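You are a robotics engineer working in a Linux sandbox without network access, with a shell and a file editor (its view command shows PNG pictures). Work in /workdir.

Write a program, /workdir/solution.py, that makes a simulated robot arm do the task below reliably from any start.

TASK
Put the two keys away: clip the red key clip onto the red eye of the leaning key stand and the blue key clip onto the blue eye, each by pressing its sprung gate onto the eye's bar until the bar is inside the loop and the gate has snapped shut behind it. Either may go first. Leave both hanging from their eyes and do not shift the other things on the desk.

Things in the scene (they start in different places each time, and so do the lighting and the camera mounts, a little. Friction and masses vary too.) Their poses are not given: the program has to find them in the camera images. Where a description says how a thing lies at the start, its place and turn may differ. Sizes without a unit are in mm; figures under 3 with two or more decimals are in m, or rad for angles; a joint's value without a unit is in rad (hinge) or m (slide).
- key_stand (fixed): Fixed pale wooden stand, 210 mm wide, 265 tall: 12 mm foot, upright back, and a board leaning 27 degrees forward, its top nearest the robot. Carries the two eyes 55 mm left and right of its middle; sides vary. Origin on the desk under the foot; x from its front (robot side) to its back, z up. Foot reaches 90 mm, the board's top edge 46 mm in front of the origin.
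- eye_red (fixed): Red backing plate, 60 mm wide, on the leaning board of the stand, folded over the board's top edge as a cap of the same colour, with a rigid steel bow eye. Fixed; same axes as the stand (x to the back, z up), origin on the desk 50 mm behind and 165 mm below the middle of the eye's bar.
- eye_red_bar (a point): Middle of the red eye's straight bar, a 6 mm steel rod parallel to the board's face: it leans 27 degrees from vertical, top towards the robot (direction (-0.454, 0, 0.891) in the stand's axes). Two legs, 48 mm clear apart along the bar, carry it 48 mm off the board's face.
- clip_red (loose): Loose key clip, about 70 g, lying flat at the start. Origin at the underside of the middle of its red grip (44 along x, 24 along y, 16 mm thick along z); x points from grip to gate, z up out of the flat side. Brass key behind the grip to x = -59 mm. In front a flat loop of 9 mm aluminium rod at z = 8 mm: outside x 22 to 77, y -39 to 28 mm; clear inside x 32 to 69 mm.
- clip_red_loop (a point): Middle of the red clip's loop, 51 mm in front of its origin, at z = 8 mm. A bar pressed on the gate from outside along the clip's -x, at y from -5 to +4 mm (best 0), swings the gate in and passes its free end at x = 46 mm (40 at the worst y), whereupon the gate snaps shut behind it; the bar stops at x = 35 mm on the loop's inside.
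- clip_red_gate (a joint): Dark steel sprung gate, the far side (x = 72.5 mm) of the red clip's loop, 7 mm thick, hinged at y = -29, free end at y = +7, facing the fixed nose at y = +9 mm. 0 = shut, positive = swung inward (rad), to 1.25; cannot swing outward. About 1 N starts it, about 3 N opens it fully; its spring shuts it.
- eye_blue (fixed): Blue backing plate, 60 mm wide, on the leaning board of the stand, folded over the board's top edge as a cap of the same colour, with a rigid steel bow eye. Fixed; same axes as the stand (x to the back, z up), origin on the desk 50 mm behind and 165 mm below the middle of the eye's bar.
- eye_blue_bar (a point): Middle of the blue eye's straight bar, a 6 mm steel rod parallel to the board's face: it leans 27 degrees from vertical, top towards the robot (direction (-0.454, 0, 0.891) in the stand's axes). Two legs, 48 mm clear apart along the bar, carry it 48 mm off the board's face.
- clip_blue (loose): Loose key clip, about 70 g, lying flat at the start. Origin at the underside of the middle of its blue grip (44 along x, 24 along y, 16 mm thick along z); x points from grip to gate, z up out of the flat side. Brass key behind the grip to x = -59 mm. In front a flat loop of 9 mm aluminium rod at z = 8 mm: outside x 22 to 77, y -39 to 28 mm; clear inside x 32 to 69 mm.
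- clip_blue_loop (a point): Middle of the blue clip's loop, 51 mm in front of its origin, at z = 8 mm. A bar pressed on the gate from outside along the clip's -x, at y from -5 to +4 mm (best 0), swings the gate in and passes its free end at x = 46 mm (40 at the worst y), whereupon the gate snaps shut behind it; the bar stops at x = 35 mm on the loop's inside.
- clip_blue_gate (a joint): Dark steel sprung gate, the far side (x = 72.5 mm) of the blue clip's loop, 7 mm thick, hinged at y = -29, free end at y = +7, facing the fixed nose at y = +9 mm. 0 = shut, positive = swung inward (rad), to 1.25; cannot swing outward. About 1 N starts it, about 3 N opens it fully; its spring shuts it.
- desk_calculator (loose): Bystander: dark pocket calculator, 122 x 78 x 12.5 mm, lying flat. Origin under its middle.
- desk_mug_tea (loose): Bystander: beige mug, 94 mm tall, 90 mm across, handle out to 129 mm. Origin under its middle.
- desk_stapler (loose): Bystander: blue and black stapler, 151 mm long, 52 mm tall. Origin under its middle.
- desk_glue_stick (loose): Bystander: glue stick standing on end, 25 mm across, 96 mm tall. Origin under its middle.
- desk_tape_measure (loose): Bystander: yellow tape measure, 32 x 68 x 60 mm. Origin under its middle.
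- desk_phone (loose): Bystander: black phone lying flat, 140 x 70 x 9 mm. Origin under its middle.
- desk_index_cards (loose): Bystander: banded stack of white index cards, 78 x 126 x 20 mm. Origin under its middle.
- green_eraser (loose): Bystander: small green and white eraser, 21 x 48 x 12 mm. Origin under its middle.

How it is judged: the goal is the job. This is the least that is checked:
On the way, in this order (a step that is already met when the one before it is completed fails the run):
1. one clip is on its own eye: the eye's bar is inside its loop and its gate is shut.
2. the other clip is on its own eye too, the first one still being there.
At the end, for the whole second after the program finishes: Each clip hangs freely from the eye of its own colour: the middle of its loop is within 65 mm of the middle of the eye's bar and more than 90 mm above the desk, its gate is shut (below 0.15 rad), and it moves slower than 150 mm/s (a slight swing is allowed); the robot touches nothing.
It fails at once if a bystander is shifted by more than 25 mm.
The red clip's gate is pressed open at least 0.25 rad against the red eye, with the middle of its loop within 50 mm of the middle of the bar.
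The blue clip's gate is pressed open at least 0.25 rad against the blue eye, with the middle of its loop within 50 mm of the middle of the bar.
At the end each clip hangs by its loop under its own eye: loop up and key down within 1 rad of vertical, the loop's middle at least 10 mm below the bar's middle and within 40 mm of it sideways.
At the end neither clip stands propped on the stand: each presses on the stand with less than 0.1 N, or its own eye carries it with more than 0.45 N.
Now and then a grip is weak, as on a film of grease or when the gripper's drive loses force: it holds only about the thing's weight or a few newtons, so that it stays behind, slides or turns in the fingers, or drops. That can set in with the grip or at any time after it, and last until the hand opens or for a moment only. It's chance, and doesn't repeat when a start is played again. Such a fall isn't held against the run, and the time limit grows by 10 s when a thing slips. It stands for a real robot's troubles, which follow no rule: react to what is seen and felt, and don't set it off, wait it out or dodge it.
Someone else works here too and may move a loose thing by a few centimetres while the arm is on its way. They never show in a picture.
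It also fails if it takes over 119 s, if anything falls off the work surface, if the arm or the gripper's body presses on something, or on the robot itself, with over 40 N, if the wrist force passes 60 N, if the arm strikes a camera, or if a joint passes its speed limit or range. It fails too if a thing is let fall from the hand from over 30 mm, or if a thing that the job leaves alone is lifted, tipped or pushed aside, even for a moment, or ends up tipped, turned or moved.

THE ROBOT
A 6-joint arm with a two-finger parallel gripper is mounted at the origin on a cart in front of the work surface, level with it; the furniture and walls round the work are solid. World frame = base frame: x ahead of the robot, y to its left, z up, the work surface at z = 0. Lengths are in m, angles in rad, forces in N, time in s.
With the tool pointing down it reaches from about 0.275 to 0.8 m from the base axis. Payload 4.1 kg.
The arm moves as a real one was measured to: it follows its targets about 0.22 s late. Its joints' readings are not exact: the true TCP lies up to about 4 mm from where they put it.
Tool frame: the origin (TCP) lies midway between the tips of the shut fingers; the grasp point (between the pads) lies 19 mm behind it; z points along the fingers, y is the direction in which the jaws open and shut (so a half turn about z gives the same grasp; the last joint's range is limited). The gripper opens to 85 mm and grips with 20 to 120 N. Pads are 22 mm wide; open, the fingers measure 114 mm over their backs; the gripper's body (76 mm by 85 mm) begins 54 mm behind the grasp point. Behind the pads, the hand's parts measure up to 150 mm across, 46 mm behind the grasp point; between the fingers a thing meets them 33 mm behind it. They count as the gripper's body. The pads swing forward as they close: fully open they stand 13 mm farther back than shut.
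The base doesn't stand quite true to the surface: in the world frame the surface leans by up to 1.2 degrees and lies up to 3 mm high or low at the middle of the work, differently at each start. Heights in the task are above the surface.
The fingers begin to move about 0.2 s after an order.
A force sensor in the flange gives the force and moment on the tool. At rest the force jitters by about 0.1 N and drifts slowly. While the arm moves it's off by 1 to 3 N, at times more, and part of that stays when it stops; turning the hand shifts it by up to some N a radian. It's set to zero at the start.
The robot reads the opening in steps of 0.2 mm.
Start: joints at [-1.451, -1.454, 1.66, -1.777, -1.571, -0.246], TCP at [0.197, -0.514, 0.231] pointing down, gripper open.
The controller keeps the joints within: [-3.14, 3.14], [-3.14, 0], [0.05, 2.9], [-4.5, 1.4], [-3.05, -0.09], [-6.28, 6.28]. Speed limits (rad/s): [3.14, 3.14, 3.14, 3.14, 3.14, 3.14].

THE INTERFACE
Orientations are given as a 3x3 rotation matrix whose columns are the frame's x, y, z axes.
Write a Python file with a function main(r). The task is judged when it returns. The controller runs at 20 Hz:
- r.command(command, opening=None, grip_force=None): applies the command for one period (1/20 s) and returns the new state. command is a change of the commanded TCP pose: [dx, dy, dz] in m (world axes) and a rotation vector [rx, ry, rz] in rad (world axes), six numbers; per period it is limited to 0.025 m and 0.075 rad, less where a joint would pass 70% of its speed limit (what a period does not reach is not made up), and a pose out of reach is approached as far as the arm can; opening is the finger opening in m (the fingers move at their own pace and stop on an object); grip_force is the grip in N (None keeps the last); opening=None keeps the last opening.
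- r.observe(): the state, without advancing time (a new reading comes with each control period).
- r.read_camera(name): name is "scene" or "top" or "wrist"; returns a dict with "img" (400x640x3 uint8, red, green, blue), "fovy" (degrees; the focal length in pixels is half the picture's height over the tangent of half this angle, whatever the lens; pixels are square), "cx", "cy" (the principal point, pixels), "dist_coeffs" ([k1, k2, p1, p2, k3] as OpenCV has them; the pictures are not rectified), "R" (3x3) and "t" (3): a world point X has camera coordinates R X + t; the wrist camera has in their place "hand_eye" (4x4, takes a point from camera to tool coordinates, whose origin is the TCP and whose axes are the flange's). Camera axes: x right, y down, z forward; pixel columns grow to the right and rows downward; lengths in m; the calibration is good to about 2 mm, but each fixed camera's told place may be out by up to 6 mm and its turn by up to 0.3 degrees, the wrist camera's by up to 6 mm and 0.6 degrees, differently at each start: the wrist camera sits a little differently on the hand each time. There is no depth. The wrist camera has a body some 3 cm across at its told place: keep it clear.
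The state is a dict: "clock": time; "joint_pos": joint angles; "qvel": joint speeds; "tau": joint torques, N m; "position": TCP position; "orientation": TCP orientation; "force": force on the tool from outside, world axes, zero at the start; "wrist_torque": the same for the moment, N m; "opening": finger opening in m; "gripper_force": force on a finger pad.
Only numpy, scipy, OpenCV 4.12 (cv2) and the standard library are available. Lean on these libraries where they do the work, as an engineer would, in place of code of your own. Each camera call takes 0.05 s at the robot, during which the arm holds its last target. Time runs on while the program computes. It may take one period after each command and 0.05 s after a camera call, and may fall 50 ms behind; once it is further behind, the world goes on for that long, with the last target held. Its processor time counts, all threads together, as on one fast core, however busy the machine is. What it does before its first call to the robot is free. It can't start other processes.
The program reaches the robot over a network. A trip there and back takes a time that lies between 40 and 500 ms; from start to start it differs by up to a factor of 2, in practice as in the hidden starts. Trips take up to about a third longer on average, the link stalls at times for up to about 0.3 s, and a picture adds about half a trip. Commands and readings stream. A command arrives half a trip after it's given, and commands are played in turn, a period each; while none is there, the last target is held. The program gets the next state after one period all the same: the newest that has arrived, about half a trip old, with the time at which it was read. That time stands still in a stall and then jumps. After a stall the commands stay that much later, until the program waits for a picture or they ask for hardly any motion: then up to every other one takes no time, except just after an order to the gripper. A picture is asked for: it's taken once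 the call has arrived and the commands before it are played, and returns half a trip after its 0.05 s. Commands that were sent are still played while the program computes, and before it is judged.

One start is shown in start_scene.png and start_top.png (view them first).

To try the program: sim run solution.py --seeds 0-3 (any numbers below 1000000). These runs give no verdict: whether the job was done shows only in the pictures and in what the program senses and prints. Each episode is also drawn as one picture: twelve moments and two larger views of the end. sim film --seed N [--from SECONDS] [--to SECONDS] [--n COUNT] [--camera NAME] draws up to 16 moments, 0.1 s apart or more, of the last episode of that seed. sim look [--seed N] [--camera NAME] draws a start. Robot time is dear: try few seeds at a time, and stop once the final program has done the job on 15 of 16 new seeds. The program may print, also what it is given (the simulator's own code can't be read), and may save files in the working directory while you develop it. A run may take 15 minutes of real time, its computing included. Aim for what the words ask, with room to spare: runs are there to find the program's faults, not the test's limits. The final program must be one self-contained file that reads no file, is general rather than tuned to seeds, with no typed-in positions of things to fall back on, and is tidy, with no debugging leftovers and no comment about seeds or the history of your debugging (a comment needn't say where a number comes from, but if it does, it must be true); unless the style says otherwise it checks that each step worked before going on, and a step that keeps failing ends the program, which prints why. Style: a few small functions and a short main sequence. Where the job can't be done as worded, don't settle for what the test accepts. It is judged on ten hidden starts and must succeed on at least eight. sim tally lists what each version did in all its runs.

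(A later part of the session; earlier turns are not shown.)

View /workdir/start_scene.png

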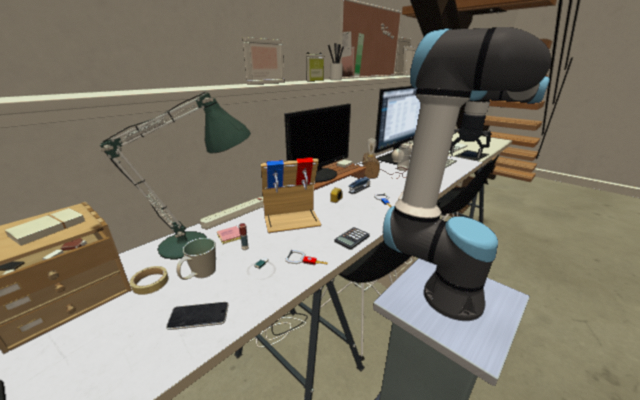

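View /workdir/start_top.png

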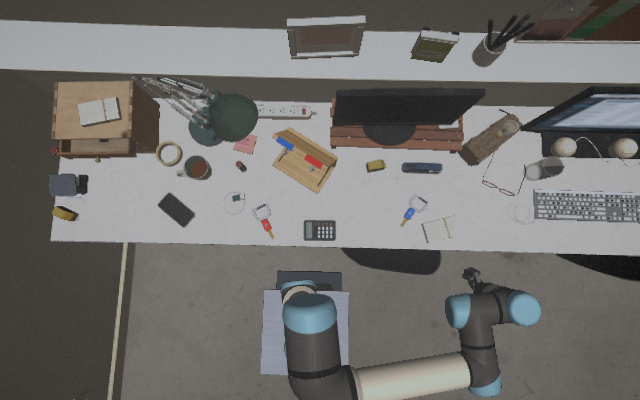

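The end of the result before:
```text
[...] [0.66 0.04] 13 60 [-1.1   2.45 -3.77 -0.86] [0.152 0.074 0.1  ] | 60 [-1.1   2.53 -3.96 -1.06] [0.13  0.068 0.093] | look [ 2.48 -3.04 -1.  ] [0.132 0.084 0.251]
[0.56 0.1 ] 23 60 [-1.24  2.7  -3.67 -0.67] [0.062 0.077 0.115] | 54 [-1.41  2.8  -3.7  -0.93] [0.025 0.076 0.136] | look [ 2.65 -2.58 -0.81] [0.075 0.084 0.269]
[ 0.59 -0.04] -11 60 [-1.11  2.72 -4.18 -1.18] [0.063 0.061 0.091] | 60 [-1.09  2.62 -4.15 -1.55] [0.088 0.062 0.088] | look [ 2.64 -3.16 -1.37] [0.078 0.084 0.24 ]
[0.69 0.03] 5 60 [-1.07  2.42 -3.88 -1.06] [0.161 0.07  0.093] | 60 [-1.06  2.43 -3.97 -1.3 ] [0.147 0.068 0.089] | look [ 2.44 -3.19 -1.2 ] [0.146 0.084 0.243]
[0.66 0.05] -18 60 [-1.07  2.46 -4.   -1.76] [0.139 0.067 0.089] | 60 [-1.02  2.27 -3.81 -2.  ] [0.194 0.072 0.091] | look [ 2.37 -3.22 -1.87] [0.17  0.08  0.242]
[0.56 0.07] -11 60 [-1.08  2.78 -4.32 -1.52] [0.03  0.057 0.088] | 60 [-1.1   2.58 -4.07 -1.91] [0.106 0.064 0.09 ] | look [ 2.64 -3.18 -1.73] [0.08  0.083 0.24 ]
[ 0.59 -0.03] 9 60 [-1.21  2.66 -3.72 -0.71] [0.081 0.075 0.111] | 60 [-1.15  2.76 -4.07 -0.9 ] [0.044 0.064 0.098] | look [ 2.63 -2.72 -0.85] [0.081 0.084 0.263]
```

```bash
cd /workdir; cat > vis.py <<'E'
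import cv2
import numpy as np
from scipy.optimize import least_squares
from scipy.spatial.transform import Rotation

MM = 0.001
DEG = np.pi / 180
inv = np.linalg.inv
norm = np.linalg.norm


# ---------------------------------------------------------------- poses

def pose(rotation, position):
    T = np.eye(4)
    T[:3, :3], T[:3, 3] = rotation, position
    return T


def shift(x=0.0, y=0.0, z=0.0):
    return pose(np.eye(3), (x, y, z))


def turn(axis, angle):
    return pose(Rotation.from_euler(axis, angle).as_matrix(), 0)


def nudge(six):
    return pose(cv2.Rodrigues(six[3:])[0], six[:3])


def apply(T, points):
    return np.asarray(points) @ T[:3, :3].T + T[:3, 3]


def unit(v):
    return v / norm(v, axis=-1, keepdims=True)


def rotvec(A, B):
    """The rotation, in world axes, that takes pose A to pose B."""
    return Rotation.from_matrix(B[:3, :3] @ A[:3, :3].T).as_rotvec()


def heading(T):
    return np.arctan2(T[1, 0], T[0, 0])


# ---------------------------------------------------------------- pictures

def feature(rgb, kind):
    """A value that is high on a part of the given kind and low beside it."""
    r, g, b = np.moveaxis(rgb, -1, 0)
    level = np.maximum(np.maximum(r, g), b) + 20
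    if kind == "red":
        return (r - g - abs(g - b)) / level
    if kind == "blue":
        return (b - r) / level
    if kind == "brass":
        return (np.minimum(r, g) - b) / level
    if kind == "grey":
        return -2 * abs(r - b) / level
    return -0.6 * np.log(level)


class Picture:
    """A camera picture, with the pose of the camera in the world."""

    def __init__(self, shot, camera):
        self.rgb = cv2.GaussianBlur(shot["img"].astype(np.float32), (0, 0), 0.7)
        self.focal = len(self.rgb) / 2 / np.tan(shot["fovy"] * DEG / 2)
        self.K = np.array([[self.focal, 0, shot["cx"]], [0, self.focal, shot["cy"]], [0, 0, 1]])
        self.lens = np.asarray(shot["dist_coeffs"], float)
        self.camera = camera

    def rays(self, pixels):
        """Pixels as points at unit depth, in camera axes."""
        flat = cv2.undistortPoints(np.asarray(pixels, float).reshape(-1, 1, 2), self.K, self.lens)
        return np.c_[flat[:, 0], np.ones(len(flat))]

    def pixels(self, points):
        """Pixels of points given in camera axes."""
        return cv2.projectPoints(points, np.zeros(3), np.zeros(3), self.K, self.lens)[0][:, 0]

    def sample(self, pixels):
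        return cv2.remap(self.rgb, pixels.astype(np.float32), None, cv2.INTER_LINEAR,
                         borderMode=cv2.BORDER_REPLICATE)

    def colours(self, points):
        """Colours seen at points given in the world."""
        return self.sample(self.pixels(apply(inv(self.camera), points))[None])[0]

    def on_level(self, pixels, z):
        """World points at height z that are seen at these pixels."""
        rays, eye = self.rays(pixels) @ self.camera[:3, :3].T, self.camera[:3, 3]
        return eye + rays * (z - eye[2]) / rays[:, 2:]


class Outline:
    """Sample points along the edges of a shape, for fitting its pose to a picture.

    An edge is (kind, start, end, radius, outward) in mm: the outline of a rod of that radius,
    on the side that faces `outward`, or on both sides if that is None.
    """

    def __init__(self, edges, spacing):
        rows, kinds = [], []
        for kind, a, b, radius, outward in edges:
            a, b = np.array(a, float), np.array(b, float)
            count = max(1, round(norm(b - a) / spacing))
            for share in (np.arange(count) + 0.5) / count:
                for side in (0,) if outward is not None else (-1, 1):
                    rows.append([*(a + share * (b - a)) * MM, *unit(b - a), radius * MM, side,
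                                 *(outward if outward is not None else (0, 0, 0))])
                    kinds.append(kind)
        rows = np.array(rows)
        self.points, self.along, self.outward = rows[:, :3], rows[:, 3:6], rows[:, 8:]
        self.radius, self.side, self.kinds = rows[:, 6], rows[:, 7], np.array(kinds)

    def match(self, picture, T, reach):
        """Search across each edge of the shape at pose T, up to `reach` pixels, for its image.

        Returns the edge points (in the shape's frame), the planes through the camera on which
        they were found (normals in camera axes), and which of them were found and are in view.
        """
        view = inv(picture.camera) @ T
        across = unit(np.cross(self.points - inv(view)[:3, 3], self.along))
        across *= (self.side + np.sign(np.sum(across * self.outward, axis=1)))[:, None]
        points = self.points + self.radius[:, None] * across
        seen = apply(view, points)
        pixels = picture.pixels(seen)
        normals = (across @ view[:3, :3].T)[:, :2]
        normals /= norm(normals, axis=1, keepdims=True) + 1e-9
        steps = np.arange(-reach - 1.5, reach + 2, 0.5)
        profiles = picture.sample(pixels[:, None] + steps[:, None] * normals[:, None])
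        edge = np.zeros((len(points), len(steps) - 4))
        for kind in set(self.kinds):
            rows = self.kinds == kind
            if kind == "any":
                value = np.log(profiles[rows] + 20)
                edge[rows] = 0.5 * norm(value[:, :-4] - value[:, 4:], axis=2)
            else:
                value = feature(profiles[rows], kind)
                edge[rows] = value[:, :-4] - value[:, 4:]
        steps = steps[2:-2]
        best = 1 + np.argmax((edge * (1 - 0.4 * (steps / reach) ** 2))[:, 1:-1], axis=1)
        before, peak, after = (edge[np.arange(len(best)), best + k] for k in (-1, 0, 1))
        offset = steps[best] + 0.25 * np.clip((after - before) / (2 * peak - before - after + 1e-9), -2, 2)
        rays = picture.rays(pixels + offset[:, None] * normals)
        planes = unit(np.cross(rays, self.along @ view[:3, :3].T))
        height, width = picture.rgb.shape[:2]
        in_view = np.all((pixels > 3) & (pixels < (width - 4, height - 4)), axis=1) & (seen[:, 2] > 0.02)
        return points, planes, in_view & (peak > 0.04), in_view

    def fit(self, picture, guess, slack, reaches):
        """Refine a pose; `slack` is its expected error (three shifts, three turns, its own axes).

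        Returns the pose and the share of the outline that lies on edges in the picture.
        """
        view, slack, x = inv(picture.camera) @ guess, np.array(slack), np.zeros(6)
        for reach in reaches:
            points, planes, found, in_view = self.match(picture, guess @ nudge(x * slack), reach)
            if found.sum() < 10:
                return guess, 0.0
            points, planes = points[found], planes[found]

            def misses(x):
                seen = apply(view @ nudge(x * slack), points)
                return picture.focal * np.sum(seen * planes, axis=1) / seen[:, 2]

            scale = reach / 4
            x = least_squares(lambda x: np.r_[np.arcsinh(misses(x) / scale) * 0.6, x], x,
                              method="lm", xtol=1e-3, ftol=1e-3, max_nfev=40).x
        return guess @ nudge(x * slack), np.sum(abs(misses(x)) < 1.0) / max(in_view.sum(), len(in_view) / 2)
E
cat > dbg.py <<'E'
from vis import *
import pickle
np.set_printoptions(precision=4,suppress=True,linewidth=150)
def draw(o,pic,T,z=3,box=None):
    im=cv2.resize(np.clip(pic.rgb[...,::-1]*1.5,0,255).astype(np.uint8),None,fx=z,fy=z,interpolation=cv2.INTER_CUBIC)
    pts,pl,f,v=o.match(pic,T,2);seen=apply(inv(pic.camera)@T,pts);px=pic.pixels(seen);m=pic.focal*np.sum(seen*pl,1)/seen[:,2]
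    for p,a,b in zip(px,f,m):
        if abs(p).max()<2000: cv2.circle(im,tuple(int(round(c)) for c in (p+.5)*z-.5),2 if z>1 else 1,(0,255,0) if a and abs(b)<1 else (255,0,255),-1)
    return im if box is None else im[box[1]*z:box[3]*z,box[0]*z:box[2]*z]
def six(T): return np.r_[T[:3,3]*1000,np.degrees(Rotation.from_matrix(T[:3,:3]).as_rotvec())].round(2)
E
cat > a2.py <<'E'
from dbg import *
L=pickle.load(open('d/e1.pkl','rb'))
def pads(o,th=6.5,back=None):
    h=o/2;z=np.sqrt(57.3**2-(h-5.9)**2)-57.0;e=[]
    for s in(-1,1):
        e+=[('dark',(10,s*h,z),(-10,s*h,z),0,(0,0,1)),('dark',(-11,s*h,z-2),(-11,s*h,z-32),0,(0,-s,0)),
            ('dark',(11,s*(h+.7),z),(11,s*(h+6.3),z),0,(0,0,1)),('dark',(11,s*(h+th),z-1),(11,s*(h+th),z-13),0,(0,s,0))]
    return Outline(e,1.5)
ims=[]
for i in (1,2,3,6,7,8):
  for th in(7.5,):
    c=L[i];pic=Picture(c,c['hand_eye']);o=pads(c['s']['opening']*1000,th)
    T,sc=o.fit(pic,np.eye(4),[.004]*3+[.006]*3,(20,10,5,3,2));print(i,c['s']['opening'],six(T),sc)
    if i in(3,7):ims.append(draw(o,pic,T,4,(150,235,490,370)))
cv2.imwrite('m.png',np.vstack(ims))
E
python3 a2.py
```

View /workdir/m.png

```text
1 0.085462 [-4.84  1.41 -1.43  0.14 -0.18 -0.02] 0.5333333333333333
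2 0.085462 [-4.18  1.42 -1.42  0.32 -0.16 -0.27] 0.6888888888888889
3 0.085462 [-4.23  1.43 -1.43  0.26 -0.14 -0.26] 0.6888888888888889
6 0.085462 [-4.38  1.46 -1.31  0.23 -0.19 -0.28] 0.7
7 0.049893999999999994 [-4.56  1.51 -3.35  0.15 -0.29 -0.13] 0.6777777777777778
8 0.049893999999999994 [-4.53  1.5  -3.45  0.19 -0.29 -0.12] 0.7
```

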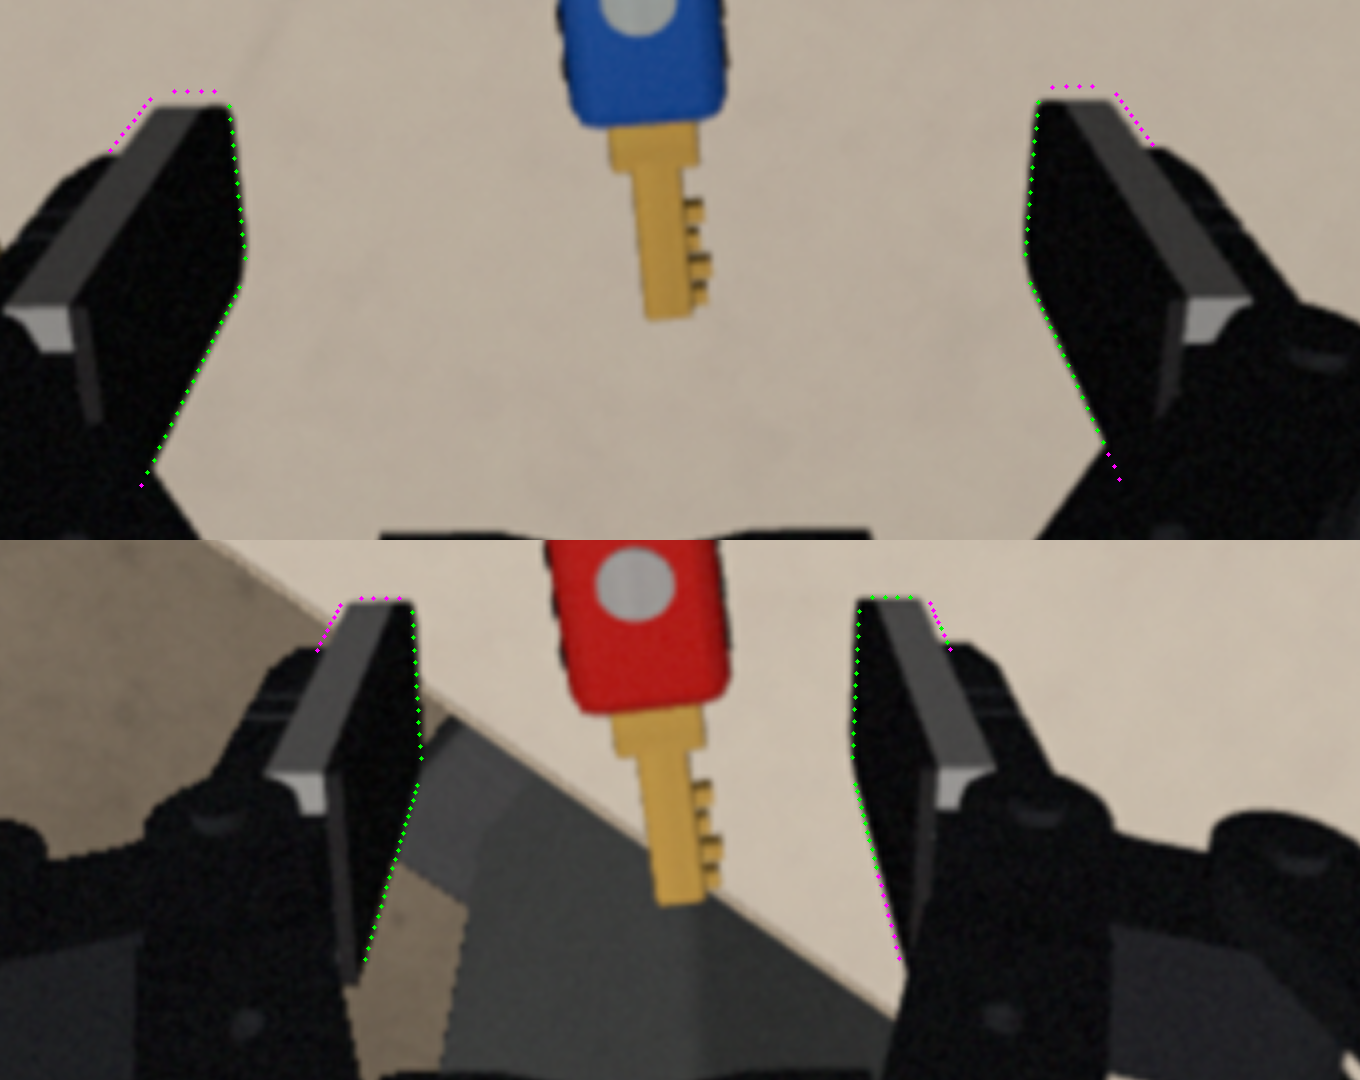

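```bash
cd /workdir; python3 - <<'E'
s=open('vis.py').read()
i=s.index('def feature');j=s.index('class Picture')
s=s[:i]+'''def feature(rgb, kind):
    """A value that is high on a part of the given kind and low beside it."""
    r, g, b = np.moveaxis(rgb, -1, 0)
    if kind == "red":
        return r - g - abs(g - b)
    if kind == "blue":
        return b - r
    if kind == "brass":
        return g - b
    if kind == "steel":
        return 2 * (1.15 * b - r)
    return -(r + g + b) / 3


def tint(rgb, kind):
    return feature(rgb, kind) / (rgb.max(axis=-1) + 20)


'''+s[j:]
s=s.replace('''                value = np.log(profiles[rows] + 20)
                edge[rows] = 0.5 * norm(value[:, :-4] - value[:, 4:], axis=2)
''','''                edge[rows] = 0.6 * norm(profiles[rows, :-4] - profiles[rows, 4:], axis=2)
''').replace('''        steps = steps[2:-2]
''','''        edge /= profiles.max(axis=2).mean(axis=1, keepdims=True) + 20
        steps = steps[2:-2]
''')
open('vis.py','w').write(s)
E
cat > a3.py <<'E'
from dbg import *
L=pickle.load(open('d/e1.pkl','rb'))
c=L[11];pic=Picture(c,inv(nudge(np.array([-.0043,.0014,-.001,0,0,0])))@c['hand_eye'])
P=lambda x,y,z:(pic.on_level([(200+(x-660)/3,80+y/3)],z)[0]*1000*[1,-1,1]).round(1)
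for p in [(884,105),(838,120),(812,182),(836,368),(905,420),(1143,420),(1212,348),(1233,175),(1213,100),(957,105),(1203,107)]:print(P(*p,-.0035))
for p in [(987,613),(949,613),(1025,613),(987,724)]:print('top',P(*p,-.0115))
for p in [(947,730),(1031,730),(947,760),(966,800),(1012,800)]:print('key',P(*p,-.005))
L2,S=pickle.load(open('d/e2.pkl','rb'))
cv2.imwrite('m.png',cv2.convertScaleAbs(cv2.resize(L2[0]['img'][0:220,80:540,::-1],None,fx=4,fy=4,interpolation=cv2.INTER_CUBIC),alpha=1.7))
H=inv(nudge(np.array([-.0043,.0014,-.001,0,0,0])))@c['hand_eye']
pa,pb=[Picture(L2[i],L2[i]['T']@H) for i in(0,1)]
B=S@shift(-.05,0,.165)@turn('y',-27*DEG)
for p in [(133,47),(257,47),(134,11),(256,11),(178,129),(279,129),(338,129),(433,130),(360,47),(480,47)]:
    pa.camera=inv(B)@L2[0]['T']@H
    r=pa.rays([p])[0]@pa.camera[:3,:3].T;e=pa.camera[:3,3];print(p,((e+r*(.045-e[0])/r[0])*1000).round(1))
E
python3 a3.py
```

View /workdir/m.png

```text
[68.7 13.3 -3.5]
[66.7 19.5 -3.5]
[58.4 23.4 -3.5]
[31.8 21.4 -3.5]
[23.8 11.7 -3.5]
[ 23.9 -23.2  -3.5]
[ 34.9 -32.6  -3.5]
[ 59.4 -34.   -3.5]
[ 69.4 -30.6  -3.5]
[68.7  3.5 -3.5]
[ 68.5 -29.4  -3.5]
top [ -3.3  -0.4 -11.5]
top [ -3.3   5.2 -11.5]
top [ -3.3  -5.9 -11.5]
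top [-22.4  -0.3 -11.5]
key [-28.5   6.2  -5. ]
key [-28.5  -7.2  -5. ]
key [-34.2   6.3  -5. ]
key [-42.    3.3  -5. ]
key [-42.   -4.2  -5. ]
(133, 47) [45.  90.1 70.6]
(257, 47) [45.  26.7 70.7]
(134, 11) [45.  74.7 98.3]
(256, 11) [45.  22.4 98.4]
(178, 129) [ 45.  122.2 -64.2]
(279, 129) [ 45.   29.7 -64. ]
(338, 129) [ 45.  -24.3 -63.8]
(433, 130) [  45.  -112.   -66.4]
(360, 47) [ 45.  -25.9  70.8]
(480, 47) [ 45.  -87.2  71. ]
```

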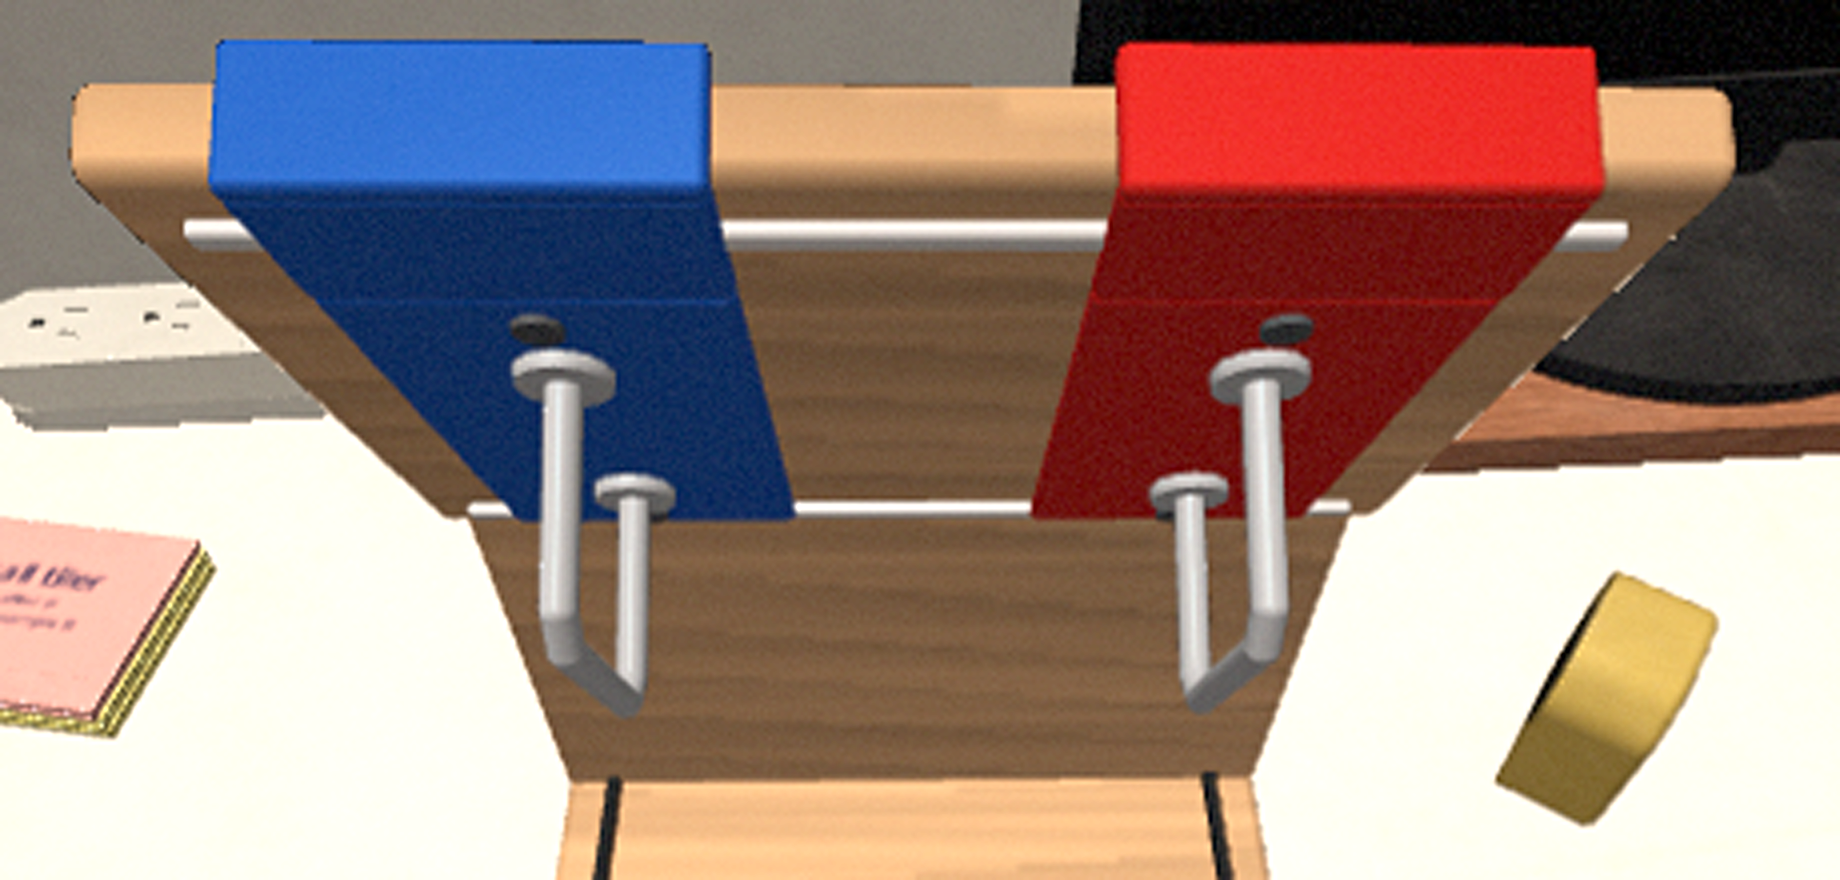

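```bash
cd /workdir; cat > cal.py <<'E'
from dbg import *
import vis
L=pickle.load(open('d/e1.pkl','rb'));L2,S=pickle.load(open('d/e2.pkl','rb'))
class O(Outline):
    def __init__(s,edges,n=8):
        rows=[];k=[]
        for kind,a,b,r,out in edges:
            a,b=np.array(a,float),np.array(b,float);d=unit(b-a)
            for sh in (np.arange(n)+.5)/n*.8+.1:
                for side in (0,) if out is not None else(-1,1):
                    rows.append([*(a+sh*(b-a))*MM,*d,r*MM,side,*(out if out is not None else(0,0,0))]);k.append(kind)
        rows=np.array(rows);s.points,s.along,s.outward=rows[:,:3],rows[:,3:6],rows[:,8:];s.radius,s.side,s.kinds=rows[:,6],rows[:,7],np.array(k)
    def sil(s,view):
        ac=unit(np.cross(s.points-inv(view)[:3,3],s.along));ac*=(s.side+np.sign(np.sum(ac*s.outward,1)))[:,None]
        return apply(view,s.points+s.radius[:,None]*ac)
p0=dict(hx=-4.3,hy=1.4,hz=-1.5,ha=0,hb=0,hc=0, pin=0,pth=7,pz=0,pz50=0,pf=11,pb=11,
 gy=9.5,gz=13.5,gx=19.5,dx=0,dr=5.7,dz=16,kw=3.7,ks=6.7,kz=9.5,
 x1=70.3,y1=19.8,x2=62,y2=23.5,x3=35.5,y3=21.7,x4=27.5,y4=12,y5=-23,x6=38.5,y6=-32.3,x7=63,y7=-34,
 xp=44,zb=-62,zt=75,pw=30,xc=64,zl=27,ch=6)
def clip(p,c):
    e=[('dark',(72.5,3.5,8),(72.5,-25,8),3.5,None)]
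    V=[(p['x1'],p['y1']),(p['x2'],p['y2']),(p['x3'],p['y3']),(p['x4'],p['y4']),(p['x4'],p['y5']),(p['x6'],p['y6']),(p['x7'],p['y7'])]
    e+=[('any',(*a,8),(*b,8),4.5,None) for a,b in zip(V,V[1:])]
    for s in(-1,1): e+=[(c,(-17,s*p['gy'],p['gz']),(17,s*p['gy'],p['gz']),2.5,(0,s,0)),('brass',(-33,s*p['kw'],p['kz']),(-42 if s<0 else -55,s*p['kw'],p['kz']),0,(0,s,0))]
    e+=[(c,(-p['gx'],-8,p['gz']),(-p['gx'],8,p['gz']),2.5,(-1,0,0))]
    for a in np.arange(6)*np.pi/3:
        u=np.array([np.cos(a),np.sin(a),0]);t=np.array([-u[1],u[0],0])*.5;m=np.array([p['dx'],0,p['dz']])+p['dr']*u
        e.append((c,m-t,m+t,0,-u))
    return O(e,5)
def pads(p,o):
    h=o/2+p['pin'];z=p['pz']+(-13 if o>80 else -3+p['pz50']);e=[];th=p['pth'];f,b=p['pf'],p['pb']
    for s in(-1,1):
        e+=[('dark',(f,s*h,z),(-b,s*h,z),0,(0,0,1)),('dark',(-b,s*h,z-2),(-b,s*h,z-28),0,(0,-s,0)),
            ('dark',(f,s*(h+.7),z),(f,s*(h+6.3),z),0,(0,0,1)),('dark',(f,s*(h+th),z-1),(f,s*(h+th),z-12),0,(0,s,0))]
    return O(e,6)
def stand(p):
    e=[];xp,w,zl,ch=p['xp'],p['pw'],p['zl'],p['ch']
    for c,y in(('blue',55),('red',-55)):
        for s in(-1,1):
            e+=[(c,(xp,y+s*w,p['zb']),(xp,y+s*w,p['zt']),0,(0,s,0)),(c,(xp,y+s*w,p['zt']),(p['xc'],y+s*w,p['zt']),0,(0,s,0))]
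            e+=[('steel',(ch,y,s*zl),(38,y,s*zl),3,None)]
        e+=[('steel',(0,y,ch-zl),(0,y,zl-ch),3,None),(c,(xp,y-w,p['zb']),(xp,y+w,p['zb']),0,(0,0,-1)),(c,(p['xc'],y-w,p['zt']),(p['xc'],y+w,p['zt']),0,(1,0,1))]
    return O(e,8)
def HE(p): return inv(nudge(np.array([p['hx']*MM,p['hy']*MM,p['hz']*MM,p['ha']*DEG,p['hb']*DEG,p['hc']*DEG])))@L[0]['hand_eye']
FL=turn('x',np.pi)
pics={id(c):Picture(c,None) for c in L+L2 if 'hand_eye' in c}
def pic(c,p):
    q=pics[id(c)];q.camera=c['T']@HE(p);return q
def init(o,c,T,sl):
    T,sc=o.fit(pic(c,p0),T,sl,(30,20,12,6,3,2));print(six(T),sc);return T
sl=[.01]*3+[.03,.03,.1]
poses=[init(clip(p0,'blue'),L[1],L[1]['T']@FL@shift(z=-.155),sl),init(clip(p0,'red'),L[4],L[4]['T']@FL@shift(z=-.155),sl),
 init(clip(p0,'red'),L[11],L[11]['T']@FL@shift(-.003,z=-.004),sl),init(stand(p0),L2[0],S@shift(-.05,0,.165)@turn('y',-27*DEG),[.01]*3+[.02]*3)]
def obs(p):
    cb,cr,st=clip(p,'blue'),clip(p,'red'),stand(p);pa,pb=pads(p,85.46),pads(p,49.9)
    return [(cb,L[i],0) for i in(1,2,3)]+[(cr,L[i],1) for i in(4,5,6,8)]+[(cr,L[11],2)]+[(st,L2[i],3) for i in(0,1,2,3,4,6,7)]+[(pa,L[i],None) for i in(3,6)]+[(pb,L[i],None) for i in(7,8)]
keys=list(p0);x=np.zeros(len(keys)+24)
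def un(x):
    return {k:p0[k]+v for k,v in zip(keys,x)},[T@nudge(d*[MM,MM,MM,DEG,DEG,DEG]) for T,d in zip(poses,x[len(keys):].reshape(4,6))]
for reach in(8,5,3,2):
    p,Ts=un(x);M=[o.match(pic(c,p),Ts[k] if k is not None else c['T'],reach) for o,c,k in obs(p)]
    def res(x,sep=False):
        p,Ts=un(x);R=[]
        for (o,c,k),(_,pl,f,_) in zip(obs(p),M):
            q=pic(c,p);s=o.sil(inv(q.camera)@(Ts[k] if k is not None else c['T']));R.append((q.focal*np.sum(s*pl,1)/s[:,2])[f])
        return R if sep else np.concatenate(R+[x*.3])
    x=least_squares(res,x,loss='cauchy',f_scale=reach/5,max_nfev=12).x
p,Ts=un(x);print({k:round(float(v),2) for k,v in p.items()});print([round(float(np.median(abs(r))),2) for r in res(x,1)])
for T in Ts:print(six(T))
print('inhand',six(inv(L[11]['T']@FL)@Ts[2]),'stand',six(Ts[3]@turn('y',27*DEG)@shift(.05,0,-.165)))
ob=obs(p);ims=[draw(o,pic(c,p),Ts[k] if k is not None else c['T'],2,(100,0,540,400)) for o,c,k in [ob[i] for i in(2,7,8,10,14,15)]]
cv2.imwrite('m.png',np.vstack([np.hstack(ims[i:i+2]) for i in(0,2,4)]))
E
time python3 cal.py
```

View /workdir/m.png

```text
[ 538.51 -338.87   -4.73   -1.12   -1.79  -55.14] 1.0
[353.49 349.41   3.66   1.01  -2.56  46.2 ] 0.984
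[354.5  348.07 133.33   0.77  -1.43  39.72] 0.88
[539.9  -18.42 165.56  -0.26 -27.28  -4.41] 0.7083333333333334
{'hx': -4.13, 'hy': 1.4, 'hz': -0.25, 'ha': 0.46, 'hb': -0.13, 'hc': -0.23, 'pin': 0.08, 'pth': 7.75, 'pz': -0.32, 'pz50': 0.4, 'pf': 8.75, 'pb': 11.29, 'gy': 9.08, 'gz': 11.82, 'gx': 18.61, 'dx': 0.16, 'dr': 5.58, 'dz': 15.07, 'kw': 3.68, 'ks': 6.7, 'kz': 8.84, 'x1': 70.18, 'y1': 19.63, 'x2': 61.99, 'y2': 23.33, 'x3': 36.32, 'y3': 21.25, 'x4': 27.59, 'y4': 12.03, 'y5': -22.71, 'x6': 38.51, 'y6': -32.55, 'x7': 62.96, 'y7': -33.86, 'xp': 45.49, 'zb': -50.89, 'zt': 75.96, 'pw': 30.1, 'xc': 64.21, 'zl': 27.03, 'ch': 5.99}
[0.16, 0.17, 0.15, 0.15, 0.17, 0.16, 0.14, 0.14, 0.13, 0.1, 0.32, 0.18, 0.29, 0.14, 0.46, 0.16, 0.18, 0.09, 0.09]
[ 537.43 -339.38   -1.13   -0.01   -0.42  -55.21]
[354.05 348.39   6.71   0.6   -0.51  46.13]
[354.17 348.02 136.38   0.76   0.07  39.53]
[537.92 -19.09 165.74  -0.42 -26.58  -4.79]
inhand [-3.88  0.14 -3.58  0.72 -0.2  -0.06] stand [586.66 -21.13   0.37   0.7    0.41  -4.71]

real	0m36.766s
user	0m43.309s
sys	0m1.689s
```

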